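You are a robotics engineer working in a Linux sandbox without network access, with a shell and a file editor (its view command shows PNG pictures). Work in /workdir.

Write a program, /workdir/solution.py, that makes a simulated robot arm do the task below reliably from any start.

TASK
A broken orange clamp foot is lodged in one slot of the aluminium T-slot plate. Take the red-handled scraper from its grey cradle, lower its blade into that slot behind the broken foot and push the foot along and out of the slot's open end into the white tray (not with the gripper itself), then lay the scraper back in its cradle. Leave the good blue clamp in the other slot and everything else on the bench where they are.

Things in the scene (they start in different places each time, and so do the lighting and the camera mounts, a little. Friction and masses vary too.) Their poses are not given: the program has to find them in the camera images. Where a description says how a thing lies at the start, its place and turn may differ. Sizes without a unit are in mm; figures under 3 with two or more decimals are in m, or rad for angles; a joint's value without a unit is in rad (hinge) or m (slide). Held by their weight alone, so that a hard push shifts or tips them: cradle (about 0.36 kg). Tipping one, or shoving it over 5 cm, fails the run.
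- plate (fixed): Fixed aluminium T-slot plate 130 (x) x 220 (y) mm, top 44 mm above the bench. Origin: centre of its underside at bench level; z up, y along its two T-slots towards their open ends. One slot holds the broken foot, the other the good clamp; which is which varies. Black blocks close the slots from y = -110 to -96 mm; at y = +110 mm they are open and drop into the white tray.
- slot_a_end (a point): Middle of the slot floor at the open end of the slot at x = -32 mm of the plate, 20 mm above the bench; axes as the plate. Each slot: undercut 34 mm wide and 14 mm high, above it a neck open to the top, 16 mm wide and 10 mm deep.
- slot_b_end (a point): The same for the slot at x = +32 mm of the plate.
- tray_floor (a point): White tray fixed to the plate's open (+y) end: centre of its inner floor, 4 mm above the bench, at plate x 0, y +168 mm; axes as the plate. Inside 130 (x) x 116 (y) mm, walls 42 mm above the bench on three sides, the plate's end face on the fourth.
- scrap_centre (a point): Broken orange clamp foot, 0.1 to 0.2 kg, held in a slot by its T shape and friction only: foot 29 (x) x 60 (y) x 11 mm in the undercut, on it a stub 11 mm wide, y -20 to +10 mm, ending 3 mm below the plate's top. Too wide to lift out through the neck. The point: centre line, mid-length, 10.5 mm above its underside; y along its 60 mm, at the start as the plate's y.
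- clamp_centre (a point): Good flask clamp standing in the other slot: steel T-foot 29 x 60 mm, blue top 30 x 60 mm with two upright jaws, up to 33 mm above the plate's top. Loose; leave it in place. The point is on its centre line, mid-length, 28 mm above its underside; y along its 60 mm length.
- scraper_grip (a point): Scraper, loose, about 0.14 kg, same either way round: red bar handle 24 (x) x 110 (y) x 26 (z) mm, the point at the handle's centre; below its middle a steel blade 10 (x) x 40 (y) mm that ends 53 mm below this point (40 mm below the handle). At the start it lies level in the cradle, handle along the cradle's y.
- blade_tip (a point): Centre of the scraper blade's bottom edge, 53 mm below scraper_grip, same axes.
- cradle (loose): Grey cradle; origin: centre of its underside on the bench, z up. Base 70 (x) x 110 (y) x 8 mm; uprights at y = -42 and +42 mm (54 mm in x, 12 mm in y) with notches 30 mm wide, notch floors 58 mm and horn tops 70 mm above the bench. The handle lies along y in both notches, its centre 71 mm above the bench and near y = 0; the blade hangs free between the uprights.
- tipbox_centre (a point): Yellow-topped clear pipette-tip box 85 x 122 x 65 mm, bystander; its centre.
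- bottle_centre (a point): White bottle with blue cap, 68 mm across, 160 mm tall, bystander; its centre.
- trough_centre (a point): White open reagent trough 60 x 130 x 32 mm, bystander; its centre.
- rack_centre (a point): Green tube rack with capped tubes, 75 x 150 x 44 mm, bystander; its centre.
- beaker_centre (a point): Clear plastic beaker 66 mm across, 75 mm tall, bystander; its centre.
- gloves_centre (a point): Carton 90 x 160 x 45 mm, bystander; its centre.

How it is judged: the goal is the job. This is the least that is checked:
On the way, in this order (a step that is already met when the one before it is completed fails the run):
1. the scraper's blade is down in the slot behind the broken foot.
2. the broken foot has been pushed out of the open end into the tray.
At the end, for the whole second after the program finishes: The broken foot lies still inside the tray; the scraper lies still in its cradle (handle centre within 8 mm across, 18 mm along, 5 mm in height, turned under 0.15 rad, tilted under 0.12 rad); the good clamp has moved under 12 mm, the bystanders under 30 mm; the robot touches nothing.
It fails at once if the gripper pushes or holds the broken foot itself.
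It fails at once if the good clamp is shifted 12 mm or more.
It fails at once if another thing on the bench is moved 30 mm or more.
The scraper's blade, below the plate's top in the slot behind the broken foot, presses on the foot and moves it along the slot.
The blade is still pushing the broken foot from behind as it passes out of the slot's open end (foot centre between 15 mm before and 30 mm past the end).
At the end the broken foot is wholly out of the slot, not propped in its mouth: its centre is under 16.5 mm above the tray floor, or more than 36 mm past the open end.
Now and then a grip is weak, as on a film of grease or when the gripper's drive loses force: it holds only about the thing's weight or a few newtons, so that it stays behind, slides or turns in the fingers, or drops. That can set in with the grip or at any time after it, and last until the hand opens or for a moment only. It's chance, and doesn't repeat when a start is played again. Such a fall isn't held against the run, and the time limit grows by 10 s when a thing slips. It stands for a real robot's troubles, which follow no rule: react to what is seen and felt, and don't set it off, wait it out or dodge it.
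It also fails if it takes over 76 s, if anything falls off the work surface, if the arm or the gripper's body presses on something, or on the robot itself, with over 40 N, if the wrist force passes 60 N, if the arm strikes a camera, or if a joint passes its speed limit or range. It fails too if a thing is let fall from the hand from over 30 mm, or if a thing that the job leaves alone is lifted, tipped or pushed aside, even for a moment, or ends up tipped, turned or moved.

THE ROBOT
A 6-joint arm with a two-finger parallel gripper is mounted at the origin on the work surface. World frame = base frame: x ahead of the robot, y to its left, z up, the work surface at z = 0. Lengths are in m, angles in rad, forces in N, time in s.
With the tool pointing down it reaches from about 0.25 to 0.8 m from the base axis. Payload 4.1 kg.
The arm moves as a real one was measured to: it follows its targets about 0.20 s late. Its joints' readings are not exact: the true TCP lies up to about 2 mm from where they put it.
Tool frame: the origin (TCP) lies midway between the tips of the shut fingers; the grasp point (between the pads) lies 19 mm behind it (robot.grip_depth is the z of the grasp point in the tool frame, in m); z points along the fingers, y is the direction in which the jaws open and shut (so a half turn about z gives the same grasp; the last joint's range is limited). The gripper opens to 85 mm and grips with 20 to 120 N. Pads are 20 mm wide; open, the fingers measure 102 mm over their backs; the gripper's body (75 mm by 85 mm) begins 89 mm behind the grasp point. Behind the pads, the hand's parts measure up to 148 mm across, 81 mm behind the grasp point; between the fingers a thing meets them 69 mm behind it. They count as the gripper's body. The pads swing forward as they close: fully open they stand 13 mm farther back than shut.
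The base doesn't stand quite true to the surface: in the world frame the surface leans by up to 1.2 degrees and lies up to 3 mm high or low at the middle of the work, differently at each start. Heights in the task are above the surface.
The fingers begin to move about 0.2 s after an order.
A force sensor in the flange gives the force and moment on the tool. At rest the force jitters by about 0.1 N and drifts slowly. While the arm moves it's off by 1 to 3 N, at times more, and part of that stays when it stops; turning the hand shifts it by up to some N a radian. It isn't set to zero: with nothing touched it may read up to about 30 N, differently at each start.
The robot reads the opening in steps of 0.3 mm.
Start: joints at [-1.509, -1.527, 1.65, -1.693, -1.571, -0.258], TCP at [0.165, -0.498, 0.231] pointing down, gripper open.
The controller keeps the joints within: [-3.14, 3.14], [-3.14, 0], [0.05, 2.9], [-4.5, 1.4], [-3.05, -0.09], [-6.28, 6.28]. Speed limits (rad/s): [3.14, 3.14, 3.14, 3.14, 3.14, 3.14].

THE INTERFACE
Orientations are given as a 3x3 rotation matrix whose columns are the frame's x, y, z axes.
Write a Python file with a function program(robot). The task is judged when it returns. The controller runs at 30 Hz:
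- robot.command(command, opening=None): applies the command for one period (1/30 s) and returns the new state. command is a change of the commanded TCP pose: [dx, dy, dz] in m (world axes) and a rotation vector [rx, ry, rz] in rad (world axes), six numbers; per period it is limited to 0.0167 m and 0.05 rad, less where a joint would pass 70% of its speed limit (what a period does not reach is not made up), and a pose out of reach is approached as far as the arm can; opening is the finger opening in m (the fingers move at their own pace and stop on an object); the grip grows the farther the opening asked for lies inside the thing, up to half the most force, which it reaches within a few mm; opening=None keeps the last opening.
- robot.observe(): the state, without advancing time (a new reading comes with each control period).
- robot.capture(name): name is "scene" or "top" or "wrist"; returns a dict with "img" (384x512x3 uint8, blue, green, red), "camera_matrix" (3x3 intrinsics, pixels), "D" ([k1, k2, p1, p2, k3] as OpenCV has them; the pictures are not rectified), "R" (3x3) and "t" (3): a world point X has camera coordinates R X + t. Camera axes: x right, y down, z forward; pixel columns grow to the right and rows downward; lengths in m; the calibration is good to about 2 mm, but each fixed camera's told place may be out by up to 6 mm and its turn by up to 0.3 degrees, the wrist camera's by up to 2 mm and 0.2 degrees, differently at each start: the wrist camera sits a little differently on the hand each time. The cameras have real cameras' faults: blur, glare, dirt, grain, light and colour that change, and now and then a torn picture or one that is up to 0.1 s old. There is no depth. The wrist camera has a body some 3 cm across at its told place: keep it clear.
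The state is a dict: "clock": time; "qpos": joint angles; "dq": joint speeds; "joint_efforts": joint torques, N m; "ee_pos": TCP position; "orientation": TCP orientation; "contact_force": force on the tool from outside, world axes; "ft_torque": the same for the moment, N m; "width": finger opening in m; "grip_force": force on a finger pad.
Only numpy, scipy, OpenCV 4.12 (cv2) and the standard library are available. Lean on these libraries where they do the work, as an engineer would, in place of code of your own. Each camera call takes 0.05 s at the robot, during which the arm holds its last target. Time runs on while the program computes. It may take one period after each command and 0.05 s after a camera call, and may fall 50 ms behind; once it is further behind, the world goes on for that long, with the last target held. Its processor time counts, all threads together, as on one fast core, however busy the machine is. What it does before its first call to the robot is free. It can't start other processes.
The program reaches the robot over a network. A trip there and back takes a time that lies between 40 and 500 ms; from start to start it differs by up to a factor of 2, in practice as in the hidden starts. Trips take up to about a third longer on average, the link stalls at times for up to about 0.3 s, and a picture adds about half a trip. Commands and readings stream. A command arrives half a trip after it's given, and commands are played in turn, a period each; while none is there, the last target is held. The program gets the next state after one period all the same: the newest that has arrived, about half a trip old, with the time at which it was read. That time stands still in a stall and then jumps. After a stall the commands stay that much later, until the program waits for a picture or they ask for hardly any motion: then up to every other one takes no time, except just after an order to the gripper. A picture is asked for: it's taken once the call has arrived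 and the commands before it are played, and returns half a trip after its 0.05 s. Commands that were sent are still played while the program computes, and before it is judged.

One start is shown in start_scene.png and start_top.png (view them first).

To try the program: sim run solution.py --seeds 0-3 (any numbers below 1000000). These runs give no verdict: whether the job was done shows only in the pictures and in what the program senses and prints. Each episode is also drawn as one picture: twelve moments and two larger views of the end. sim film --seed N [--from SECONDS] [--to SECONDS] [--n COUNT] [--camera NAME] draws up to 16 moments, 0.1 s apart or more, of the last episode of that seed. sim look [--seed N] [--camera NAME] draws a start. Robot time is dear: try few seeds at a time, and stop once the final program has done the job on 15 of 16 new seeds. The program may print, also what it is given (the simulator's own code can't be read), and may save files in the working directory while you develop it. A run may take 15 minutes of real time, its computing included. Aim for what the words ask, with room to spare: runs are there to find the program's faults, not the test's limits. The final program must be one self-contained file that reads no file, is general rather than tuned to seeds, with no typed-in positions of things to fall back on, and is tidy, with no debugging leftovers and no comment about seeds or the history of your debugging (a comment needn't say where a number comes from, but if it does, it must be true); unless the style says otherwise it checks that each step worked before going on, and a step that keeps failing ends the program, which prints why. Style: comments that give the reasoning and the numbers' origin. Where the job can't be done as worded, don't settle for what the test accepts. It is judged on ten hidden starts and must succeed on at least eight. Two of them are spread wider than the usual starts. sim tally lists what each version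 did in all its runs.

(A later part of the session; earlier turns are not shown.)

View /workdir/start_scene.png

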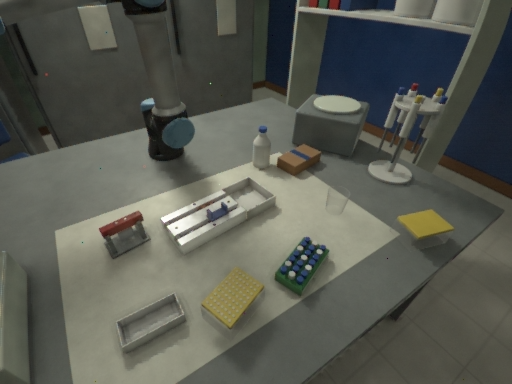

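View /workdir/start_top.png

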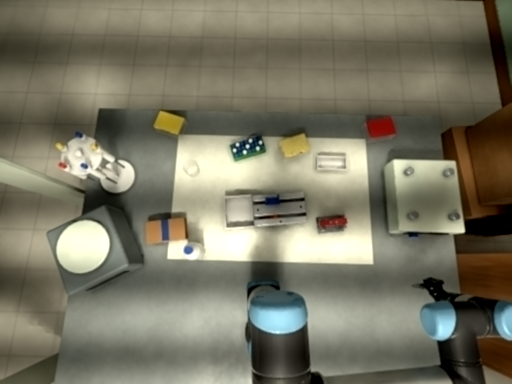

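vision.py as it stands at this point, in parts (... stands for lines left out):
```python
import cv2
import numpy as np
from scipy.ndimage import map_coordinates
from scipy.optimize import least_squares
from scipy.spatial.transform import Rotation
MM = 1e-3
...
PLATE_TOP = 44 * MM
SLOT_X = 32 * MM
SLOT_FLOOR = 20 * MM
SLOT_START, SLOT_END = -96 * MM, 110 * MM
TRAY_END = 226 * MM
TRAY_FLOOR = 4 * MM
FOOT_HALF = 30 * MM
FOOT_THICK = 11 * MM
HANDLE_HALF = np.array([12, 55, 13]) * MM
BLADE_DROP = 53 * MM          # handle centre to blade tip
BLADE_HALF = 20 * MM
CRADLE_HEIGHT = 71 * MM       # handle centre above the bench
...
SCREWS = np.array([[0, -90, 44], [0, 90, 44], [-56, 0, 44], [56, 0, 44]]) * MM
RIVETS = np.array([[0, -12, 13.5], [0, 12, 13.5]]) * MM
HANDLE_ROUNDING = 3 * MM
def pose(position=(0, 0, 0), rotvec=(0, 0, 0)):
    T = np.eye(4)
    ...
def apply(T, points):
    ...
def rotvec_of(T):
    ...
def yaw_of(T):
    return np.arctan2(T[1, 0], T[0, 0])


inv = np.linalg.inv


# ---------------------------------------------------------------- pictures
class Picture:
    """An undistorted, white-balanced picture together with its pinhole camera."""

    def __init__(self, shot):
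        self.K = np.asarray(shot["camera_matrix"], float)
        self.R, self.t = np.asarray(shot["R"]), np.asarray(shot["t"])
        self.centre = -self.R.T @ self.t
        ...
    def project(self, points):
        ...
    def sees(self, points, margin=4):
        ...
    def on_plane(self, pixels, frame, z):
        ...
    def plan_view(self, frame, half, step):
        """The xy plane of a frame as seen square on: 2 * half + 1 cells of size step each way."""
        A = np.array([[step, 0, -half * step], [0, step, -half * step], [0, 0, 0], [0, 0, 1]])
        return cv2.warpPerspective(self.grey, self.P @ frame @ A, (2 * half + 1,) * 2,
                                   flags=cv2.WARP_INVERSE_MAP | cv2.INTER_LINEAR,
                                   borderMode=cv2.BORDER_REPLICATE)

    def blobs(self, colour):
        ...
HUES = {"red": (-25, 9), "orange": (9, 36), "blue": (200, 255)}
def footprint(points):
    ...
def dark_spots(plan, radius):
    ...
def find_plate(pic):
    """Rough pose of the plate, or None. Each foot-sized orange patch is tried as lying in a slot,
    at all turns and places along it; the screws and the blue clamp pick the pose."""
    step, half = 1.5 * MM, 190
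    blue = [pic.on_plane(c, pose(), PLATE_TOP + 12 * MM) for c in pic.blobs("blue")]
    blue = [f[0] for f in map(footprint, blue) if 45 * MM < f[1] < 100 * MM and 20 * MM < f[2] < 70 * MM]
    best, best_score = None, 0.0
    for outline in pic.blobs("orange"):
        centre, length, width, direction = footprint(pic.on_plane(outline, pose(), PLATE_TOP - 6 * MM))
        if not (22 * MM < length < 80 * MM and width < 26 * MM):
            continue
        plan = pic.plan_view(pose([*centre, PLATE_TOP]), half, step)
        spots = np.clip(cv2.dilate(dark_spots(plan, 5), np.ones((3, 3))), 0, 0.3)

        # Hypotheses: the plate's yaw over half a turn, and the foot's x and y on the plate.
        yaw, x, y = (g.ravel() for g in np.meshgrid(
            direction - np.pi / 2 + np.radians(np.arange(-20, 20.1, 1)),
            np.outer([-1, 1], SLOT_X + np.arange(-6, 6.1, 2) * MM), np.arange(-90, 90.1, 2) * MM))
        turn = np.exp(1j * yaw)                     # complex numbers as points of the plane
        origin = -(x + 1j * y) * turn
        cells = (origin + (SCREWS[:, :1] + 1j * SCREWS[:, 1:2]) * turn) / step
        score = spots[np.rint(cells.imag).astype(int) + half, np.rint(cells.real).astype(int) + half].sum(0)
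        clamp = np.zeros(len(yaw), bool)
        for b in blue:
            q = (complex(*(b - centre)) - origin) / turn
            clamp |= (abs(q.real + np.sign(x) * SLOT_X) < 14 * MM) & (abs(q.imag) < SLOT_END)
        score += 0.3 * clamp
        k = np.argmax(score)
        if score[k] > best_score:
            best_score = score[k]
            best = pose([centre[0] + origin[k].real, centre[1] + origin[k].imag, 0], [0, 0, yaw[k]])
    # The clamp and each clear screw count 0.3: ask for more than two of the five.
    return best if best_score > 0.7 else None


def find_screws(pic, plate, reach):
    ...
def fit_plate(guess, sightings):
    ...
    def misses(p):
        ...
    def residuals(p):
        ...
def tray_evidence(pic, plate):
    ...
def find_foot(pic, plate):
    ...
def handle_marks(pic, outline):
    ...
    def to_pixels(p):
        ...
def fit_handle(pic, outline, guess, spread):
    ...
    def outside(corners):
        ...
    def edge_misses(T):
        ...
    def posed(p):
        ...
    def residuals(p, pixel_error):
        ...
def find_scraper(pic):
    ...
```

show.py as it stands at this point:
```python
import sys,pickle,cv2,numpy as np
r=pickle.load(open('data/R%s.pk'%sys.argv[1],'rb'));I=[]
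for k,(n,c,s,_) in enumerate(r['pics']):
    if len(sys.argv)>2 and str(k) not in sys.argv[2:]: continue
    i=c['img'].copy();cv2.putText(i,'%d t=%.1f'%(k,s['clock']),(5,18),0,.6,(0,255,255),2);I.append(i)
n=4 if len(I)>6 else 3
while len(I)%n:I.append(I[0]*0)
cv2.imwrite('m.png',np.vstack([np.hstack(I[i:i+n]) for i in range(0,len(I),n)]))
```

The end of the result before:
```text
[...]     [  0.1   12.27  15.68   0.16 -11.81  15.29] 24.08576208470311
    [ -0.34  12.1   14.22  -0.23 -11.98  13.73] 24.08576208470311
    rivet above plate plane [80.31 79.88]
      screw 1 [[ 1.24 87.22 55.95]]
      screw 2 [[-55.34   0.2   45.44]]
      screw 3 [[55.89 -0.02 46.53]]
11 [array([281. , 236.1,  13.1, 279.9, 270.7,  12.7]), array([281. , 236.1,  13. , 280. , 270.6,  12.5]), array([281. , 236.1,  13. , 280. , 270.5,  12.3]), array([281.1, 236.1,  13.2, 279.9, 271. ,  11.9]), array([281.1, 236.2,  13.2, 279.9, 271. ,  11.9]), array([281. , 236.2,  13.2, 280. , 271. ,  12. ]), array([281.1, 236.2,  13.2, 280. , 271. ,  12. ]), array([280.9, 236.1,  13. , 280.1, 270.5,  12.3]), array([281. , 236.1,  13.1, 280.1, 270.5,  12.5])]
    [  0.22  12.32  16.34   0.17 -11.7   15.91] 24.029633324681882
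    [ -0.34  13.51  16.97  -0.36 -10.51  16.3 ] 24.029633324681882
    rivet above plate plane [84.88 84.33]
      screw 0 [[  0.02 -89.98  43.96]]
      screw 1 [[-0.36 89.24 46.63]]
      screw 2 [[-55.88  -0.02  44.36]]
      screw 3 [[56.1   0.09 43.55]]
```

```bash
cd /workdir; cat > solution.py <<'E'
"""Push the broken clamp foot out of its T-slot with the scraper, then lay the scraper back.

Everything is measured with the wrist camera. The fixed cameras are told to 6 mm and can be
washed out, while the 10 mm blade has only 3 mm to either side in the slot's 16 mm neck. The slot
and the scraper in the hand are both measured with the hand turned the same way, so the error in
the wrist camera's told place (up to 2 mm) is common to them and drops out.

The grip may go weak at any time, so the scraper's place in the hand is looked at after each stage.
If it has moved, it is set down where it is supported (slot or cradle) and taken afresh.

Poses are 4x4 matrices, lengths are in m.
"""
import cv2
import numpy as np
from numpy.linalg import inv, norm
from scipy.ndimage import map_coordinates
from scipy.optimize import least_squares
from scipy.spatial.transform import Rotation

MM = 1e-3
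DT = 1 / 30

# Geometry from the task's description.
PLATE_TOP = 44 * MM
SLOT_X = 32 * MM
SLOT_FLOOR = 20 * MM
SLOT_START, SLOT_END = -96 * MM, 110 * MM
TRAY_END = 226 * MM
FOOT_LENGTH = 60 * MM
FOOT_TOP = SLOT_FLOOR + 11 * MM
HANDLE_HALF = np.array([12, 55, 13]) * MM
BLADE_DROP = 53 * MM            # handle's centre to blade's tip
BLADE_HALF = 20 * MM
CRADLE_HEIGHT = 71 * MM         # handle's centre above the bench
NOTCH_DEPTH = 12 * MM

# Marks that the description leaves out, measured in wrist pictures.
SCREWS = np.array([[0, -90, 44], [0, 90, 44], [-56, 0, 44], [56, 0, 44]]) * MM   # on the plate
RIVETS = np.array([[0, -12, 14], [0, 12, 14]]) * MM                              # on the handle
HANDLE_ROUNDING = 3 * MM
HUES = {"red": (-25, 9), "orange": (9, 36), "blue": (200, 255)}     # degrees; seen near 0, 18, 225

# The tool in the scraper's frame: jaws across the handle, camera over its +y end. The grasp point
# is 19 mm behind the TCP and the pads stand some 2 mm back at this opening, hence 21 mm.
GRIP = np.array([[0, 1, 0, 0], [1, 0, 0, 0], [0, 0, -1, -21 * MM], [0, 0, 0, 1]])
WIDE = 85 * MM
ASTRIDE = 54 * MM               # 15 mm to either side of the handle; the fingers' backs stay short of the clamp
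PUSH_HEIGHT = 25.5 * MM         # blade's tip: midway between the slot's floor and the foot's top
CARRY_HEIGHT = 90 * MM          # blade's tip: over the clamp (77 mm) and the cradle's horns (70 mm)
TOUCH = 7.0                     # N; over twice the 1 to 3 N by which the sensor is off in motion

# Where the hand goes to look over the bench (TCP x, y). From 0.41 m up a picture spans about
# 0.45 x 1.0 m; the first place covers the middle of the arm's reach, the others what lies round it.
LOOKOUTS = [(0.46, -0.08), (0.38, -0.27), (0.56, -0.27), (0.56, 0.13), (0.38, 0.13)]
LOOKOUT_HEIGHT = 0.41


class Failure(Exception):
    """A step keeps failing: the program ends."""


class Slip(Exception):
    """The scraper is not held as it was taken: it has to be taken afresh."""


# ------------------------------------------------------------------------------------ poses
def pose(position=(0, 0, 0), rotvec=(0, 0, 0)):
    T = np.eye(4)
    T[:3, :3] = Rotation.from_rotvec(rotvec).as_matrix()
    T[:3, 3] = position
    return T


HALF_TURN = pose(rotvec=[0, 0, np.pi])


def apply(T, points):
    return np.asarray(points) @ T[:3, :3].T + T[:3, 3]


def rotvec_of(T):
    return Rotation.from_matrix(T[:3, :3]).as_rotvec()


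def raised(T, height):
    return pose([0, 0, height]) @ T


def squared(T):
    """T rolled about its y axis until x is level and z points up."""
    x = np.cross(T[:3, 1], [0, 0, 1])
    x /= norm(x)
    return np.vstack([np.column_stack([x, T[:3, 1], np.cross(x, T[:3, 1]), T[:3, 3]]), [0, 0, 0, 1]])


def levelled(T):
    """T with its heading kept and z straight up."""
    return pose(T[:3, 3], [0, 0, np.arctan2(-T[0, 1], T[1, 1])])


def headed_like(T, other):
    """The scraper is the same either way round: take the way that agrees with another pose's y."""
    return T if T[:3, 1] @ other[:3, 1] >= 0 else T @ HALF_TURN


# ------------------------------------------------------------------------------------ pictures
class Picture:
    """An undistorted, white-balanced picture together with its pinhole camera."""

    def __init__(self, shot):
        self.K = np.asarray(shot["camera_matrix"], float)
        self.P = self.K @ np.c_[shot["R"], shot["t"]]
        img = cv2.undistort(shot["img"], self.K, np.asarray(shot["D"], float)).astype(np.float32)
        # Bench, mat, plate and hand are all grey, so the median colour is that of the light.
        sample = img[::4, ::4].reshape(-1, 3) + 1
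        self.img = img / np.median(sample / sample.mean(1, keepdims=True), axis=0)
        self.grey = cv2.max(cv2.max(self.img[..., 0], self.img[..., 1]), self.img[..., 2])
        self.hsv = cv2.split(cv2.cvtColor(cv2.GaussianBlur(self.img, (0, 0), 0.7), cv2.COLOR_BGR2HSV))
        self.size = np.array(self.grey.shape[::-1])

    def project(self, points):
        h = np.asarray(points) @ self.P[:, :3].T + self.P[:, 3]
        return h[..., :2] / h[..., 2:]

    def pixels_per_m(self, point):
        return self.K[0, 0] / (self.P[2, :3] @ point + self.P[2, 3])

    def sees(self, points, margin=4):
        uv = self.project(points)
        return ((uv > margin) & (uv < self.size - margin)).all(-1)

    def on_plane(self, pixels, frame, z):
        """Where the pixels' rays meet the plane at height z of a frame, as x, y in that frame."""
        H = self.P @ frame @ np.array([[1, 0, 0], [0, 1, 0], [0, 0, z], [0, 0, 1]])
        return cv2.perspectiveTransform(np.asarray(pixels, float).reshape(-1, 1, 2), inv(H))[:, 0]

    def plan_view(self, frame, half, step):
        """The xy plane of a frame as seen square on: 2 * half + 1 cells of size step each way."""
        A = np.array([[step, 0, -half * step], [0, step, -half * step], [0, 0, 0], [0, 0, 1]])
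        return cv2.warpPerspective(self.grey, self.P @ frame @ A, (2 * half + 1,) * 2,
                                   flags=cv2.WARP_INVERSE_MAP | cv2.INTER_LINEAR,
                                   borderMode=cv2.BORDER_REPLICATE)

    def patches(self, colour):
        """Outlines of the patches of one colour."""
        low, high = HUES[colour]
        hue, sat, val = self.hsv
        mask = ((hue - low) % 360 < high - low) & (sat > 0.24) & (sat * val > 12)
        mask = cv2.morphologyEx(mask.astype(np.uint8), cv2.MORPH_CLOSE, np.ones((3, 3)))
        outlines = cv2.findContours(mask, cv2.RETR_EXTERNAL, cv2.CHAIN_APPROX_NONE)[0]
        return [c[:, 0] for c in outlines if cv2.contourArea(c) > 12]

    def edge_strength(self, frame, lines):
        """Typical contrast (log of a ratio) within 4 mm of lines (from, to) in a frame's xy plane,
        or None if none of them is in the picture."""
        strengths = []
        for start, end in np.asarray(lines, float):
            normal = (end - start)[::-1] * (1, -1) / norm(end - start)
            grid = np.linspace(start, end, 21) + np.arange(-4, 5)[:, None, None] * MM * normal
            points = apply(frame, np.pad(grid, [(0, 0), (0, 0), (0, 1)]))
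            if self.sees(points).mean() > 0.6:
                uv = self.project(points)
                light = map_coordinates(self.grey, [uv[..., 1], uv[..., 0]], order=1, mode="nearest")
                strengths.append(np.median(np.ptp(np.log(light + 10), axis=0)))
        return np.median(strengths) if strengths else None


def footprint(points):
    """Centre, length, width and direction of the least rectangle round points of a plane."""
    centre, (a, b), angle = cv2.minAreaRect((points / MM).astype(np.float32))
    return np.array(centre) * MM, max(a, b) * MM, min(a, b) * MM, np.radians(angle + 90 * (b > a))


# ------------------------------------------------------------------------------------ plate and foot
def dark_spots(plan, radius):
    """How much darker (0..1) each cell is than a ring round it. Taking the ring's second darkest
    of eight samples rejects slots and edges but lets one dark neighbour intrude."""
    smooth = cv2.GaussianBlur(plan, (0, 0), radius / 6)
    ring = np.sort([np.roll(smooth, (round(radius * np.sin(a)), round(radius * np.cos(a))), (0, 1))
                    for a in np.arange(8) * np.pi / 4], axis=0)[1]
    return (ring - smooth) / (ring + 10)


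def find_plate(pic):
    """Rough pose of the plate, or None. Each foot-sized orange patch is tried as lying in a slot,
    anywhere along it; the screws and the blue clamp pick the pose, the tray its way round."""
    step, half = 1.5 * MM, 150
    blue = [footprint(pic.on_plane(c, pose(), PLATE_TOP + 12 * MM)) for c in pic.patches("blue")]
    clamps = [complex(*centre) for centre, length, width, _ in blue     # complex numbers as points
              if 45 * MM < length < 100 * MM and 20 * MM < width < 70 * MM]
    plate, best = None, 0.7     # the clamp and each clear screw count 0.3: more than two must agree
    for outline in pic.patches("orange"):
        centre, length, width, direction = footprint(pic.on_plane(outline, pose(), PLATE_TOP - 6 * MM))
        if not (22 * MM < length < 80 * MM and width < 26 * MM):
            continue
        plan = pic.plan_view(pose([*centre, PLATE_TOP]), half, step)
        spots = np.clip(cv2.dilate(dark_spots(plan, 5), np.ones((3, 3))), 0, 0.3)
        # Hypotheses: the plate's yaw, and the patch's x and y on the plate.
        yaw, x, y = (g.ravel() for g in np.meshgrid(
            direction - np.pi / 2 + np.radians(np.arange(-20, 21)),
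            np.outer([-1, 1], SLOT_X + np.arange(-6, 7, 2) * MM), np.arange(-90, 91, 2) * MM))
        turn = np.exp(1j * yaw)
        origin = complex(*centre) - (x + 1j * y) * turn
        cells = (origin + (SCREWS[:, :1] + 1j * SCREWS[:, 1:2]) * turn - complex(*centre)) / step
        score = spots[np.rint(cells.imag).astype(int) + half, np.rint(cells.real).astype(int) + half].sum(0)
        clamp = (np.reshape(clamps, (-1, 1)) - origin) / turn
        score += 0.3 * ((abs(clamp.real + np.sign(x) * SLOT_X) < 14 * MM) & (abs(clamp.imag) < SLOT_END)).any(0)
        k = np.argmax(score)
        if score[k] > best:
            plate, best = pose([origin[k].real, origin[k].imag, 0], [0, 0, yaw[k]]), score[k]
    if plate is None:
        return None
    screws = find_screws(pic, plate)
    if len(screws) >= 2:
        plate = fit_plate(plate, [(pic, screws)])[0]

    # The rims of the tray's three walls, 42 mm up, show at one end only.
    rims = np.array([[(-66, 120), (-66, 220)], [(66, 120), (66, 220)], [(-55, 227), (55, 227)]]) * MM
    this, other = (pic.edge_strength(raised(T, 42 * MM), rims) for T in (plate, plate @ HALF_TURN))
    if this is None or other is None or max(this, other) < 2 * min(this, other):
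        return None
    return plate if this > other else plate @ HALF_TURN


def find_screws(pic, plate):
    """{index: pixel} of the screws seen whole within 9 mm of where the plate's pose puts them."""
    step, half, found = 0.5 * MM, 48, {}
    row, col = np.mgrid[-half:half + 1, -half:half + 1]
    for i, screw in enumerate(SCREWS):
        if not pic.sees(apply(plate, screw), 8):
            continue
        frame = plate @ pose(screw)
        plan = pic.plan_view(frame, half, step)
        spots = dark_spots(plan, 14) * (np.hypot(row, col) * step < 9 * MM)
        if spots.max() < 0.1:
            continue
        y, x = row.flat[np.argmax(spots)], col.flat[np.argmax(spots)]
        for _ in range(3):      # centroid of the dark disc, which is about 8 mm across
            r = np.hypot(row - y, col - x) * step
            dark, light = np.median(plan[r < 2 * MM]), np.median(plan[(r > 5.5 * MM) & (r < 7.5 * MM)])
            weight = np.clip((light - plan) / max(light - dark, 1) * 2 - 0.5, 1e-6, 1) * (r < 6 * MM)
            y, x = np.average(row, weights=weight), np.average(col, weights=weight)
        area = weight.sum() * (step / MM) ** 2
        spread = np.linalg.eigvalsh(np.cov([row.ravel(), col.ravel()], aweights=weight.ravel()))
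        if 30 < area < 90 and spread[1] < 1.4 * spread[0]:
            found[i] = pic.project(apply(frame, [x * step, y * step, 0]))
    return found


def fit_plate(guess, sightings):
    """Pose of the plate from [(picture, screws)], and each sighted screw's miss in pixels.
    Height and lean are held loosely to the bench's (task: within 3 mm and 1.2 degrees)."""
    level = raised(levelled(guess), -guess[2, 3])

    def misses(p):
        T = level @ pose(p[:3], p[3:])
        return np.array([pic.project(apply(T, SCREWS[i])) - uv
                         for pic, screws in sightings for i, uv in screws.items()])

    def residuals(p):           # a screw's centroid is good to about a quarter of a pixel
        return np.r_[misses(p).ravel() / 0.25, p[2] / (4 * MM), p[3:5] / np.radians(0.7)]

    p = least_squares(residuals, np.zeros(6), loss="soft_l1", x_scale=[MM] * 3 + [0.01] * 3).x
    return level @ pose(p[:3], p[3:]), norm(misses(p), axis=1)


def find_foot(pic, plate):
    """x of the foot on the plate and the least and greatest y of what shows of it, or None."""
    parts = [pic.on_plane(outline, plate, FOOT_TOP) for outline in pic.patches("orange")]
    parts = [p for p in parts if abs(p[:, 0]).max() < 70 * MM and SLOT_START < p[:, 1].min()
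             and p[:, 1].max() < TRAY_END and 6 * MM < np.ptp(p[:, 0]) and 8 * MM < np.ptp(p[:, 1]) < 85 * MM]
    if not parts:
        return None
    largest = max(parts, key=len).mean(0)       # shadows can cut the patch in two
    points = np.vstack([p for p in parts if (abs(p.mean(0) - largest) < [10 * MM, 45 * MM]).all()])
    return largest[0], points[:, 1].min(), points[:, 1].max()


# ------------------------------------------------------------------------------------ scraper
def find_handle(pic, height):
    """Level pose of the most handle-like red patch, taken to lie at the given height, or None."""
    found, best = None, 1.0
    for outline in pic.patches("red"):
        centre, length, width, direction = footprint(pic.on_plane(outline, pose(), height + 5 * MM))
        # Seen from aside, a flank and an end add to the 110 x 24 mm of the top.
        miss = max(abs(length - 116 * MM) / (30 * MM), abs(width - 32 * MM) / (20 * MM))
        if miss < best:
            found, best = pose([*centre, height], [0, 0, direction - np.pi / 2]), miss
    return found


class HandleView:
    """The handle in one picture: sub-pixel points of its edge, and the centres of its rivets.
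    Both are empty if there is no red patch near the expected pose."""
    ZOOM = 3

    def __init__(self, pic, expected):
        self.pic, self.edge, self.rivets = pic, np.zeros((0, 2)), []
        centre, scale = pic.project(expected[:3, 3]), pic.pixels_per_m(expected[:3, 3])
        near = [c for c in pic.patches("red") if norm(c - centre, axis=1).min() < 45 * MM * scale]
        if not near:
            return
        outline = max(near, key=cv2.contourArea)
        self.corner = np.maximum(outline.min(0) - 6, 0)
        (x0, y0), (x1, y1) = self.corner, outline.max(0) + 7
        _, green, red = cv2.split(cv2.GaussianBlur(pic.img[y0:y1, x0:x1], (0, 0), 0.6))
        patch = cv2.fillPoly(np.zeros(red.shape, np.uint8), [outline - self.corner], 1)

        # Red less green is nil on any grey, so half its local height marks the edge whatever lies behind.
        redness = (red - green) * cv2.dilate(patch, np.ones((5, 5)))
        height = np.maximum(cv2.dilate(redness, np.ones((7, 7))), max(0.7 * np.median(redness[patch > 0]), 1))
        outer = [c for c, is_hole in self.contours(redness / height, 0.5) if not is_hole]
        if outer:
            edge = max(outer, key=cv2.contourArea)
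            edge = edge[((edge > 2) & (edge < pic.size - 3)).all(1)]
            self.edge = edge[::max(1, len(edge) // 120)].astype(float)

        # As a share of red it is the same in the fingers' shadow, where the rivets lie. They are
        # round holes 7.5 mm across; glints make holes too, but of other shapes and sizes.
        share = (red - green) / (red + 5)
        for hole, is_hole in self.contours(share, 0.45 * np.median(share[patch > 0])):
            m, radius = cv2.moments(hole), cv2.minEnclosingCircle(hole)[1]
            if is_hole and 2.6 * MM < radius / scale < 5.5 * MM and m["m00"] > 0.55 * np.pi * radius ** 2:
                self.rivets.append(np.array([m["m10"], m["m01"]]) / m["m00"])

    def contours(self, field, level):
        """[(contour in the picture's pixels, whether it is a hole)] of a crop's field at a level."""
        mask = (cv2.resize(field, None, fx=self.ZOOM, fy=self.ZOOM) > level).astype(np.uint8)
        contours, tree = cv2.findContours(mask, cv2.RETR_CCOMP, cv2.CHAIN_APPROX_NONE)
        return [(((c[:, 0] + 0.5) / self.ZOOM - 0.5 + self.corner).astype(np.float32), tree[0][i][3] >= 0)
                for i, c in enumerate(contours)]

    def rivet_misses(self, T):
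        """For each rivet seen, the way in pixels to the nearer rivet of a scraper at T."""
        model = self.pic.project(apply(T, RIVETS))
        return np.reshape([min(model - r, key=norm) for r in self.rivets], (-1, 2))

    def edge_misses(self, T, inset):
        """How far in pixels the edge points lie outside a handle at T. Flanks seen at a grazing
        angle lose their colour, so a point may belong to the outline of the whole handle or to
        that of its uppermost face: the nearer is taken."""
        signs = np.array([(i, j, k) for i in (-1, 1) for j in (-1, 1) for k in (-1, 1)])
        corners = self.pic.project(apply(T, (HANDLE_HALF - HANDLE_ROUNDING) * signs))
        up = 0 if abs(T[2, 0]) > abs(T[2, 2]) else 2
        misses = []
        for points in (corners, corners[signs[:, up] * T[2, up] > 0]):
            hull = points[cv2.convexHull(points.astype(np.float32), returnPoints=False)[:, 0]]
            side = np.roll(hull, -1, 0) - hull
            normal = side[:, ::-1] * (1, -1) / norm(side, axis=1, keepdims=True)
            misses.append((self.edge @ normal.T - (hull * normal).sum(1)).max(1))
        whole, face = np.array(misses) - HANDLE_ROUNDING * self.pic.pixels_per_m(T[:3, 3]) + inset
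        return np.where(abs(whole) < abs(face), whole, face)


def fit_handle(views, guess, shift_mm, turn):
    """Pose of the scraper from views of its handle, and the share of their edge points that it
    explains. shift_mm, turn: how far it may lie from the guess, along and about its own axes."""
    if not all(len(view.edge) for view in views):
        return guess, 0.0

    def unpack(p):              # p is in units of the spreads; blur sets the edge up to a pixel inward
        return guess @ pose(p[:3] * shift_mm * MM, p[3:6] * turn), 0.3 + 0.3 * p[6]

    def residuals(p, pixel_error):
        T, inset = unpack(p)
        edge = np.concatenate([view.edge_misses(T, inset) for view in views])
        rivets = np.concatenate([view.rivet_misses(T).ravel() for view in views])
        # Cauchy loss on the pictures alone: fingers, shadows and reflections bite into the edge.
        # A rivet's centre averages a whole rim, so it weighs as much as many edge points.
        edge, rivets = (np.sign(m) * np.sqrt(np.log1p((m / pixel_error) ** 2)) for m in (edge, rivets))
        return np.r_[0.5 * edge, 3.5 * rivets, p]

    p = np.zeros(7)
    for pixel_error in (6.0, 0.7):
        p = least_squares(residuals, p, args=(pixel_error,), method="lm", max_nfev=120, ftol=1e-4).x
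    T, inset = unpack(p)
    return T, np.mean(abs(np.concatenate([view.edge_misses(T, inset) for view in views])) < 1.2)


def rivets_agree(views, T):
    """Whether the rivets are seen where a scraper at T has them, which shows that its top is up."""
    return sum((norm(view.rivet_misses(T), axis=1) < 1.5).sum() for view in views) >= max(2, len(views))


# ------------------------------------------------------------------------------------ arm
class Arm:
    """Smooth moves between absolute poses, on top of the controller's relative commands."""

    def __init__(self, robot):
        self.robot = robot
        self.state = robot.observe()
        self.target = self.tcp()

    def tcp(self):
        return np.vstack([np.c_[self.state["orientation"], self.state["ee_pos"]], [0, 0, 0, 1]])

    def force(self):
        return np.array(self.state["contact_force"])

    def step(self, T, opening=None):
        change = np.r_[T[:3, 3] - self.target[:3, 3], rotvec_of(T @ inv(self.target))]
        self.state, self.target = self.robot.command(change, opening), T

    def move(self, goal, speed=0.35, opening=None, stop=None):
        """Go straight to a pose on a half cosine that peaks at the given speed, 1.4 rad/s and
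        1 m/s^2 at most (the controller's limits: 0.5 m/s, 1.5 rad/s), or until stop() is true."""
        start = self.target
        shift, turn = goal[:3, 3] - start[:3, 3], rotvec_of(goal @ inv(start))
        duration = np.pi * max(norm(shift) / speed / 2, norm(turn) / 1.4 / 2, np.sqrt(norm(shift) / 2))
        for u in 0.5 - 0.5 * np.cos(np.linspace(0, np.pi, int(duration / DT) + 2)[1:]):
            T = pose(rotvec=u * turn) @ start
            T[:3, 3] = start[:3, 3] + u * shift
            self.step(T, opening)
            if stop and stop():
                break

    def wait(self, until, seconds, opening=None):
        for _ in range(round(seconds / DT)):
            self.step(self.target, opening)
            if until():
                return True
        return False

    def settle(self):
        """Wait for the readings to reach the target, and tell whether they did. They come 0.2 s,
        a trip and at times a stall late, so 1.5 s is long enough."""
        def there():
            miss = inv(self.target) @ self.tcp()
            return norm(miss[:3, 3]) < 0.8 * MM and norm(rotvec_of(miss)) < 0.005
        return self.wait(there, 1.5)

    def reach(self, goal, speed=0.35, opening=None):
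        """Move through free space and arrive: what the controller clips is made up."""
        for _ in range(3):
            self.move(goal, speed, opening)
            if self.settle():
                return
            self.target = self.tcp()
        raise Failure(f"the arm does not reach {np.round(goal[:3, 3], 3)}")

    def set_opening(self, opening):
        self.wait(lambda: abs(self.state["width"] - opening) < 1.5 * MM, 1.5, opening)

    def look(self):
        pic = Picture(self.robot.capture("wrist"))
        self.step(self.target)
        return pic


# ------------------------------------------------------------------------------------ the job
class Job:
    def __init__(self, robot):
        self.arm = Arm(robot)
        self.plate = None       # the plate's pose; its xy plane is the bench
        self.slot_x = None      # x on the plate of the foot's slot
        self.entry_y = None     # y on the plate at which the blade goes down
        self.home = None        # the scraper's pose in its cradle
        self.grip = GRIP        # the tool's pose in the scraper's frame, as last measured
        self.foot_out = False

    def run(self):
        scraper = self.survey()
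        self.inspect_plate()
        for _ in range(5):
            scraper = self.approach(scraper)
            try:
                self.take(scraper)
                if not self.foot_out:
                    self.enter_slot()
                    self.push()
                self.lay_back()
            except Slip as slip:
                print(f"{self.arm.state['clock']:.1f} s: {slip}; taking the scraper afresh")
            scraper = self.let_go()
            if self.foot_out and self.lies_in_cradle(scraper):
                return
        raise Failure("the scraper was taken five times and the job is still not done")

    # -------- where things are
    def lookouts(self):
        for x, y in LOOKOUTS:
            self.arm.reach(pose([x, y, LOOKOUT_HEIGHT], [np.pi, 0, 0]), 0.45, WIDE)
            yield self.arm.look()

    def survey(self):
        """Find the plate and the scraper roughly, from high up. Returns the scraper's pose."""
        scraper = None
        for pic in self.lookouts():
            if self.plate is None:
                plate = find_plate(pic)
                foot = None if plate is None else find_foot(pic, plate)
                if foot:
                    self.plate, self.slot_x = plate, np.copysign(SLOT_X, foot[0])
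            if scraper is None:
                scraper = find_handle(pic, CRADLE_HEIGHT)
            if self.plate is not None and scraper is not None:
                return headed_like(scraper, self.plate)
        raise Failure("the plate with the foot is not to be seen" if self.plate is None
                      else "the scraper is not to be seen")

    def inspect_plate(self):
        """Measure the plate from close by, and choose where the blade goes down."""
        # The camera sits 82 mm ahead of the TCP and 15 mm to its left. From the clamp's side of
        # the plate the clamp's jaws do not hide the screw beside them.
        sightings = []
        for dx, y in ((0, -60), (15, -45), (-15, -75), (0, -90)):
            spot = [15 * MM - 0.6 * self.slot_x + dx * MM, y * MM, 165 * MM]
            self.arm.reach(levelled(self.plate @ pose(spot)) @ GRIP, 0.4)
            pic = self.arm.look()
            sightings.append((pic, find_screws(pic, self.plate)))
            if sum(len(screws) for _, screws in sightings) < 4:
                continue
            plate, misses = fit_plate(self.plate, sightings)
            foot = find_foot(pic, plate)
            if (misses < 0.6).sum() >= 4 and foot and abs(foot[0] - self.slot_x) < 6 * MM:
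                break
        else:
            raise Failure("the plate's screws and the foot cannot be measured")
        self.plate = plate
        # Shadow can hide either end of the foot: believe the one that puts its rear farther back.
        rear = min(foot[1], foot[2] - FOOT_LENGTH)
        room = rear - SLOT_START - 2 * BLADE_HALF
        if room < 4 * MM:
            raise Failure("there is no room for the blade behind the foot")
        self.entry_y = rear - BLADE_HALF - min(room / 2, 12 * MM)

    def scraper_at(self, y, height):
        """Pose of the upright scraper with its blade's tip at y and height over the foot's slot."""
        return squared(self.plate @ pose([self.slot_x, y, height])) @ pose([0, 0, BLADE_DROP])

    def tip_on_plate(self, scraper):
        return apply(inv(self.plate) @ scraper, [0, 0, -BLADE_DROP])

    def in_slot(self, scraper):
        x, y, z = self.tip_on_plate(scraper)
        return abs(x - self.slot_x) < 16 * MM and SLOT_START < y < SLOT_END + 5 * MM and z < PLATE_TOP - 2 * MM

    def held(self):
        return self.arm.target @ inv(self.grip)

    def view_from(self, scraper, offset_mm):
        """Look at the scraper with the hand offset from where it would grip it, were it level."""
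        self.arm.reach(levelled(scraper) @ pose(np.array(offset_mm) * MM) @ GRIP, 0.4, ASTRIDE)
        return HandleView(self.arm.look(), scraper)

    def approach(self, guess):
        """Measure the scraper from two places, so that its rivets are triangulated, and end with
        the fingers over it. A scraper that is not upright near the guess is searched for."""
        for attempt in range(3):
            views = [self.view_from(guess, [15, -70, 75])]
            T, explained = fit_handle(views, guess, [20, 20, 8], [0.15, 0.1, 0.3])
            T = headed_like(T, guess)
            if explained > 0.4 and views[0].rivets:
                views.append(self.view_from(T, [0, 0, 55]))
                T, explained = fit_handle(views, T, [20, 20, 20], [0.2, 0.15, 0.2])
                if explained > 0.4 and rivets_agree(views, T):
                    if self.home is None:
                        self.home = squared(T)
                    return T
            guess = self.search()
        raise Failure("the scraper's pose cannot be measured")

    def search(self):
        raise Failure("lost")

    # -------- holding the scraper
    def take(self, scraper):
        arm, grasp = self.arm, squared(scraper)
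        arm.move(grasp @ pose([0, 0, 45 * MM]) @ GRIP, 0.2)
        arm.move(grasp @ GRIP, 0.12)
        if self.in_slot(scraper):       # if it leans in the slot, a finger stands it up
            grasp = pose(self.plate[:3, 0] * (self.slot_x - (inv(self.plate) @ grasp)[0, 3])) @ grasp
            arm.move(grasp @ GRIP, 0.04)
        arm.settle()
        self.grip = GRIP
        # An order to shut gives the full 60 N, which best keeps the blade from turning in the pads.
        if not arm.wait(lambda: arm.state["grip_force"] > 45, 1.8, 0.0):
            raise Slip("the grip does not tighten")
        # A first lift no higher than the notches shows whether it comes along, at no risk of a fall.
        arm.move(raised(arm.target, NOTCH_DEPTH), 0.1)
        view = self.check_grip(tolerance=3.5)
        # The pads fix its roll and yaw. What is measured across them is the camera's own offset.
        T, _ = fit_handle([view], arm.tcp() @ inv(GRIP), [3, 1, 0.5], [0.005, 0.002, 0.002])
        self.grip = inv(T) @ arm.tcp()

    def check_grip(self, tolerance=2.0):
        """Look at the scraper in the hand and return the view. If it has moved, measure its new
        place and raise Slip. In a firm grip the rivets keep their rows to about 0.3 pixels; a slide
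        of 1 mm moves them by 1.7 along the handle and by about 0.7 out of the fingers."""
        arm = self.arm
        arm.settle()
        for _ in range(2):              # a picture may be torn
            pic = arm.look()
            expected = arm.tcp() @ inv(self.grip)
            view = HandleView(pic, expected)
            if arm.state["width"] < 15 * MM:
                raise Slip("the scraper has left the fingers")
            rows = abs(view.rivet_misses(expected)[:, 1])
            if (rows < tolerance).sum() >= 2:
                break
        else:
            # Between the pads it can only slide in their plane and turn about the jaws' axis.
            fits = [fit_handle([view], expected @ pose([0, 0, -5 * MM], [pitch, 0, 0]),
                               [0.7, 15, 10], [0.2, 0.002, 0.002]) for pitch in (0, -0.35, 0.35)]
            T = max(fits, key=lambda fit: fit[1])[0]
            moved = inv(expected) @ T
            # Glare or dirt may hide a rivet; then the coarser fit of the outline has to decide.
            if (rows >= tolerance).any() or norm(moved[:3, 3]) > 5 * MM or norm(rotvec_of(moved)) > 0.08:
                self.grip = inv(T) @ arm.tcp()
                raise Slip(f"the scraper has slid {norm(moved[:3, 3]) / MM:.0f} mm "
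                           f"and turned {np.degrees(norm(rotvec_of(moved))):.0f} degrees in the fingers")
        if arm.state["grip_force"] < 30:
            raise Slip("the grip has lost its force")
        return view

    def holding(self):
        return self.arm.state["width"] > 15 * MM

    def let_go(self):
        """Open the hand, lift it clear, and return where the scraper was left."""
        scraper = self.held()
        if self.holding():              # barely open, the pads steady it while it settles
            self.arm.set_opening(29 * MM)
            self.arm.wait(lambda: False, 0.2)
            self.arm.set_opening(ASTRIDE)
        self.arm.move(raised(self.arm.target, 55 * MM), 0.2)
        return scraper

    def carry_to(self, scraper):
        """Lift the blade to the carrying height and bring it over the given pose."""
        def aloft(T):
            return raised(T, CARRY_HEIGHT - self.tip_on_plate(T)[2]) @ self.grip
        self.arm.move(aloft(self.held()), 0.2)
        self.arm.reach(aloft(scraper), 0.3)

    def lower(self, goal, depth):
        """Lower the scraper to a goal that lies depth below the mouth of a slot or notch.

        The arm gives some 10 N per mm and its readings come half a second late, so a move cannot be
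        stopped in time by feel. Instead it pauses 2 mm into the mouth, where a miss costs about
        20 N, and if it has landed on the rim tries to either side."""
        arm = self.arm
        free = arm.force()
        for aside in np.array([0, 2.5, -2.5, 5, -5]) * MM:
            end = goal @ pose([aside, 0, 0]) @ self.grip
            arm.move(raised(end, depth + 5 * MM), 0.15)
            arm.move(raised(end, depth - 2 * MM), 0.03)
            arm.settle()
            if (arm.force() - free)[2] < TOUCH:
                arm.move(end, 0.04, stop=lambda: (arm.force() - free)[2] > TOUCH)
                arm.settle()
                return
            arm.move(raised(end, depth + 5 * MM), 0.05)
        raise Failure("the scraper keeps landing on a rim")

    def bring(self, goal, depth):
        """Carry the scraper to a slot or the cradle and lower it in. If it has slipped on the way
        it goes in all the same, as it now sits in the fingers, so that it can be let go there."""
        self.carry_to(goal)
        try:
            self.check_grip()
        except Slip:
            if self.holding():
                self.arm.move(raised(goal, CARRY_HEIGHT - self.tip_on_plate(goal)[2]) @ self.grip, 0.1)
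                self.arm.settle()
                self.lower(raised(goal, 2 * MM), depth - 2 * MM)
            raise
        self.lower(goal, depth)

    # -------- the work
    def enter_slot(self):
        if self.in_slot(self.held()):   # taken afresh there: stand it upright, backing off the foot
            y = max(self.tip_on_plate(self.held())[1] - 8 * MM, SLOT_START + BLADE_HALF + 3 * MM)
            self.arm.move(self.scraper_at(y, PUSH_HEIGHT) @ self.grip, 0.04)
            self.arm.settle()
        else:
            self.bring(self.scraper_at(self.entry_y, PUSH_HEIGHT), PLATE_TOP - PUSH_HEIGHT)

    def push(self):
        """Push in strokes of up to 60 mm, with a look at the grip after each."""
        arm = self.arm
        # The blade's front ends 14 mm past the mouth, so the foot cannot stay propped in it, while
        # its centre is still over the slot's floor, where it could stand if the grip went.
        last = SLOT_END + 14 * MM - BLADE_HALF
        free, jams = arm.force(), 0

        def load():
            return self.plate[:3, :3].T @ (arm.force() - free)

        while jams < 3:
            x, y, z = self.tip_on_plate(self.held())
            y += (last - y) / max(1, np.ceil((last - y) / (60 * MM)))
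            # The foot takes 1 or 2 N; a load of 15 N is a jam.
            arm.move(self.scraper_at(y, z) @ pose([x - self.slot_x, 0, 0]) @ self.grip, 0.06,
                     stop=lambda: norm(load()) > 15)
            view = self.check_grip()
            if norm(load()) > TOUCH:    # rubbing on a wall or the floor: give way by up to 2 mm
                jams += 1
                arm.move(pose(self.plate[:3, :3] @ load() / norm(load()) * 2 * MM) @ arm.target, 0.02)
                arm.settle()
            elif self.tip_on_plate(self.held())[1] > last - MM:
                # Lying in the tray, its front is a whole length past the mouth (less 3 mm for blur).
                feet = (find_foot(pic or arm.look(), self.plate) for pic in (view.pic, None))
                if any(foot and foot[2] > SLOT_END + FOOT_LENGTH - 3 * MM for foot in feet):
                    self.foot_out = True
                    return
                jams, last = jams + 1, last + 6 * MM
        raise Failure("the foot does not come out of the slot")

    def lay_back(self):
        if self.in_slot(self.held()):
            # Leaving by the way it came in keeps the blade from passing over the good clamp.
            x, y, _ = self.tip_on_plate(self.held())
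            self.arm.move(self.scraper_at(min(y, self.entry_y), FOOT_TOP) @ pose([x - self.slot_x, 0, 0])
                          @ self.grip, 0.15)
            self.check_grip()
        # It is let go 1.5 mm high, so as not to press on the cradle.
        self.bring(raised(self.home, 1.5 * MM), NOTCH_DEPTH - 1.5 * MM)

    def lies_in_cradle(self, scraper):
        """Whether the scraper, left at about this pose, is seen to lie as it did at the start.
        The bounds are some two thirds of the task's."""
        if norm(scraper[:3, 3] - self.home[:3, 3]) > 30 * MM:
            return False
        view = self.view_from(self.home, [15, -70, 75])
        T, explained = fit_handle([view], self.home, [10, 10, 8], [0.1, 0.1, 0.1])
        miss = inv(self.home) @ T
        return (explained > 0.5 and (abs(miss[:3, 3]) < np.array([5.5, 12, 3.5]) * MM).all()
                and (abs(rotvec_of(miss)) < [0.08, 0.08, 0.1]).all())


def program(robot):
    try:
        Job(robot).run()
        print("Done: the foot lies in the tray and the scraper in its cradle.")
    except Failure as why:
        print(f"Stopped: {why}.")
E
cat > t5.py <<'E'
from solution import *
import pickle,sys,time
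np.set_printoptions(suppress=True,precision=2,linewidth=200,legacy="1.25")
f6=lambda T:np.round(np.r_[T[:3,3]*1e3,np.degrees(rotvec_of(T))],1)
for sd in (0,1,2,3,4,7,11):
    r=pickle.load(open('data/R%s.pk'%sd,'rb'));P=[Picture(c[1]) for c in r['pics']]
    t=time.time();pl=find_plate(P[0]);g=headed_like(find_handle(P[0],.071),pl);t=time.time()-t
    rims = np.array([[(-66, 120), (-66, 220)], [(66, 120), (66, 220)], [(-55, 227), (55, 227)]]) * MM
    ev=[P[0].edge_strength(raised(T, 42 * MM), rims) for T in (pl, pl @ HALF_TURN)]
    pl,m=fit_plate(pl,[(P[1],find_screws(P[1],pl))]);print(sd,round(t,2),np.round(ev,2),f6(pl),m,np.array(find_foot(P[1],pl))*1e3,np.array(find_foot(P[8],pl))*1e3)
    V=[HandleView(P[2],g)];t=time.time();T1,e=fit_handle(V,g,[20,20,8],[.15,.1,.3]);V.append(HandleView(P[3],T1));T2,e2=fit_handle(V,T1,[20,20,20],[.2,.15,.2])
    print('   ',f6(inv(T2)@g),f6(inv(T2)@T1),round(e,2),f6(T2),round(e2,2),rivets_agree(V,T2),'h',(inv(pl)@T2)[2,3]*1e3,round(time.time()-t,2))
    T3,e=fit_handle([HandleView(P[12],T2)],squared(T2),[10,10,8],[.1,.1,.1]);print('    end',f6(inv(squared(T2))@T3),e)
    o=[]
    for k in range(5,12):
        s=r['pics'][k][2];tcp=np.vstack([np.c_[s["orientation"], s["ee_pos"]], [0, 0, 0, 1]])
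        if k==5: G=inv(fit_handle([HandleView(P[k],tcp@inv(GRIP))],tcp@inv(GRIP),[3,1,.5],[.005,.002,.002])[0])@tcp
        ex=tcp@inv(G);v=HandleView(P[k],ex);T=max([fit_handle([v],ex@pose([0,0,-.005],[p,0,0]),[.7,15,10],[.2,.002,.002]) for p in (0,-.35,.35)],key=lambda f:f[1])[0]
        o.append((v.rivet_misses(ex)[:,1],f6(inv(ex)@T)[1:4]))
    print('    ',*[a for a,b in o]);print('    ',*[b for a,b in o])
E
OMP_NUM_THREADS=1 python3 t5.py
```

```text
0 0.05 [0.23 0.02] [ 497.9 -128.     1.7    0.7    0.1  -13.3] [0.08 0.1  0.15 0.04] [32.07 12.53 72.07] [ 26.56 117.72 172.99]
    [ 7.7  2.6  1.2 -0.3  0.7  0.4] [-0.5 -0.2 -0.6  0.5  0.9  0. ] 0.98 [ 381.4 -342.3   69.7    0.4   -0.6   21.3] 0.98 True h 70.48268901421908 0.09
    end [-2.4  3.4 -0.9  0.5 -0.3  0.1] 0.9541984732824428
     [ 0.09 -0.12] [-0.43 -0.39] [-0.28 -0.22] [-0.19 -0.18] [-0.13 -0.16] [0.48 0.4 ] [-0.28 -0.35]
     [0.5 0.7 0.5] [-0.1  0.5 -0.2] [-0.1  0.3 -0.2] [ 0.2  0.6 -0. ] [0.9 1.6 0.5] [1.2 1.3 0.8] [0.6 1.3 0.6]
1 0.07 [0.43 0.02] [623.8 -19.6  -1.5   0.3   0.2  13.4] [0.08 0.1  0.22 0.07] [ 32.02 -29.92  29.78] [ 25.43 117.82 172.42]
    [ 2.4  6.9  0.9 -0.  -2.3  0.2] [-0.2  0.1  0.4  0.5 -0.1 -0.1] 1.0 [ 566.3 -286.6   70.2    0.4    2.2  -20.4] 0.99 True h 72.56331342093391 0.13
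    end [-0.3 -0.   1.   1.1  1.9 -0. ] 1.0
     [ 0.06 -0.09] [-0.53 -0.28] [-0.37 -0.13] [-0.31 -0.13] [-0.22 -0.06] [0.33 0.23] [-0.11 -0.12]
     [ 0.2  0.5 -0.2] [ 0.5  1.6 -0.1] [0.9 2.  0. ] [0.8 1.7 0. ] [ 0.6  1.4 -0.2] [ 0.1  0.  -0.4] [ 0.5  1.1 -0. ]
2 0.07 [0.23 0.02] [646.    4.9  -0.5   1.    0.1 -11.2] [0.16 0.03 0.14 0.08] [32.56  9.45 57.2 ] [ 25.33 117.04 172.2 ]
    [ 3.6  4.2  4.8 -1.2  2.5  0. ] [-0.1  0.3  0.4  1.   0.5 -0. ] 1.0 [ 611.2 -266.9   65.9    1.7   -2.1   27.1] 0.98 True h 71.11666233142373 0.1
    end [-1.9  2.3  0.5  0.8 -1.8  0.4] 1.0
     [-0.24  0.21] [-0.47 -0.1 ] [-0.39 -0.3 ] [-0.44 -0.1 ] [-0.15  0.21] [0.11 0.66] [-0.49  0.02]
     [ 0.3  0.9 -0.7] [1.7 3.1 0.9] [1.1 2.1 0.8] [2.1 3.8 1.3] [1.2 2.  0.2] [ 0.2  0.4 -1.1] [-1.  -0.8 -1.9]
3 0.05 [0.4  0.02] [606.  -76.7  -0.1   0.6  -0.1   2.8] [0.07 0.05 0.11] [ 31.91 -26.19  33.67] [ 25.75 117.99 172.5 ]
    [ 3.8  6.5  5.1 -1.3  3.1 -0.1] [-0.5  0.1  0.7  0.3  1.2  0. ] 1.0 [ 423.7 -274.5   65.5    0.9   -3.3  -12. ] 1.0 True h 67.90694103098882 0.08
    end [-1.7  0.4  1.   0.9 -1.7  0.1] 1.0
     [-0.09  0.03] [-0.52 -0.17] [-0.5  -0.18] [-0.48 -0.19] [-0.38 -0.09] [-0.05  0.15] [-0.42 -0.24]
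     [0.6 1.  0.3] [0.9 2.1 0.3] [0.8 1.8 0.2] [1.2 2.4 0.7] [1.3 2.5 0.8] [0.5 0.9 0.1] [0.6 1.4 0.4]
4 0.06 [0.28 0.03] [570.6   8.1   1.1  -0.1  -0.2 -11.4] [0.06 0.06 0.11 0.07] [31.69 -6.34 52.87] [ 26.75 119.28 172.96]
    [ 6.2 -0.8 -1.3 -0.1 -3.1 -0.2] [-0.3  0.1  0.2  1.2  0.4  0. ] 1.0 [ 534.9 -237.9   72.6   -0.6    3.1   27.5] 0.87 True h 71.25529650953192 0.08
    end [-1.6  4.   0.4  0.9  3.1  0.6] 1.0
     [-0.09  0.02] [-0.64 -0.57] [-0.55 -0.41] [-0.53 -0.39] [-0.29 -0.12] [-0.21  0.04] [-0.26 -0.07]
     [-1.3 -1.7 -1.3] [2.7 4.5 2.8] [1.6 2.8 1.7] [1.4 2.6 1.5] [1.9 3.1 1.7] [-1.1 -1.3 -1.4] [-1.2 -1.5 -1.4]
7 0.05 [0.46 0.02] [531.5 165.3   4.2   0.6  -0.4  -7.3] [0.08 0.14 0.14 0.29] [ 31.99 -10.53  50.  ] [ 26.43 118.48 172.61]
    [13.4  4.3  6.5 -0.8  2.8  0.9] [-0.6  0.1  1.   0.3  2.2  0.1] 1.0 [ 451.8 -423.2   63.8    1.5   -2.5   28.8] 0.99 True h 66.39819574267482 0.08
    end [-0.7 -0.1  1.2  0.5 -3.4  0.2] 1.0
     [ 0.09 -0.15] [-0.62 -0.51] [-0.22 -0.16] [-0.15 -0.34] [ 0.19 -0.13] [ 0.07 -0.15] [-0.01 -0.32]
     [1.6 2.3 1.6] [0.9 2.2 0.6] [ 0.1  0.4 -0.1] [2.1 3.2 2.3] [1.8 2.5 2. ] [1.5 2.3 1.4] [1.6 2.5 1.7]
11 0.06 [0.35 0.02] [577.    4.   -2.2  -0.   -0.  -13. ] [0.02 0.02 0.04] [-31.95  11.59  71.01] [-37.13 128.34 172.29]
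    [ 3.6  4.2  1.3 -0.4 -2.  -0.1] [-0.3  0.1  0.6  0.3  0.7 -0.1] 1.0 [ 564.5 -336.1   69.8    0.2    2.1   10.3] 0.98 True h 71.70723783790761 0.07
    end [-1.3  1.7  0.3  0.2  3.4 -0. ] 1.0
     [ 0.11 -0.17] [-1.01 -0.67] [-0.67 -0.47] [-0.66 -0.49] [-0.36 -0.24] [ 0.14 -0.14] [-0.05 -0.29]
     [-3.5 -5.2 -3. ] [-1.7 -1.2 -1.9] [2.6 4.5 2.3] [2.3 4.2 1.9] [1.9 3.3 1.7] [-3.5 -5.1 -2.9] [-3.4 -4.7 -2.8]
```

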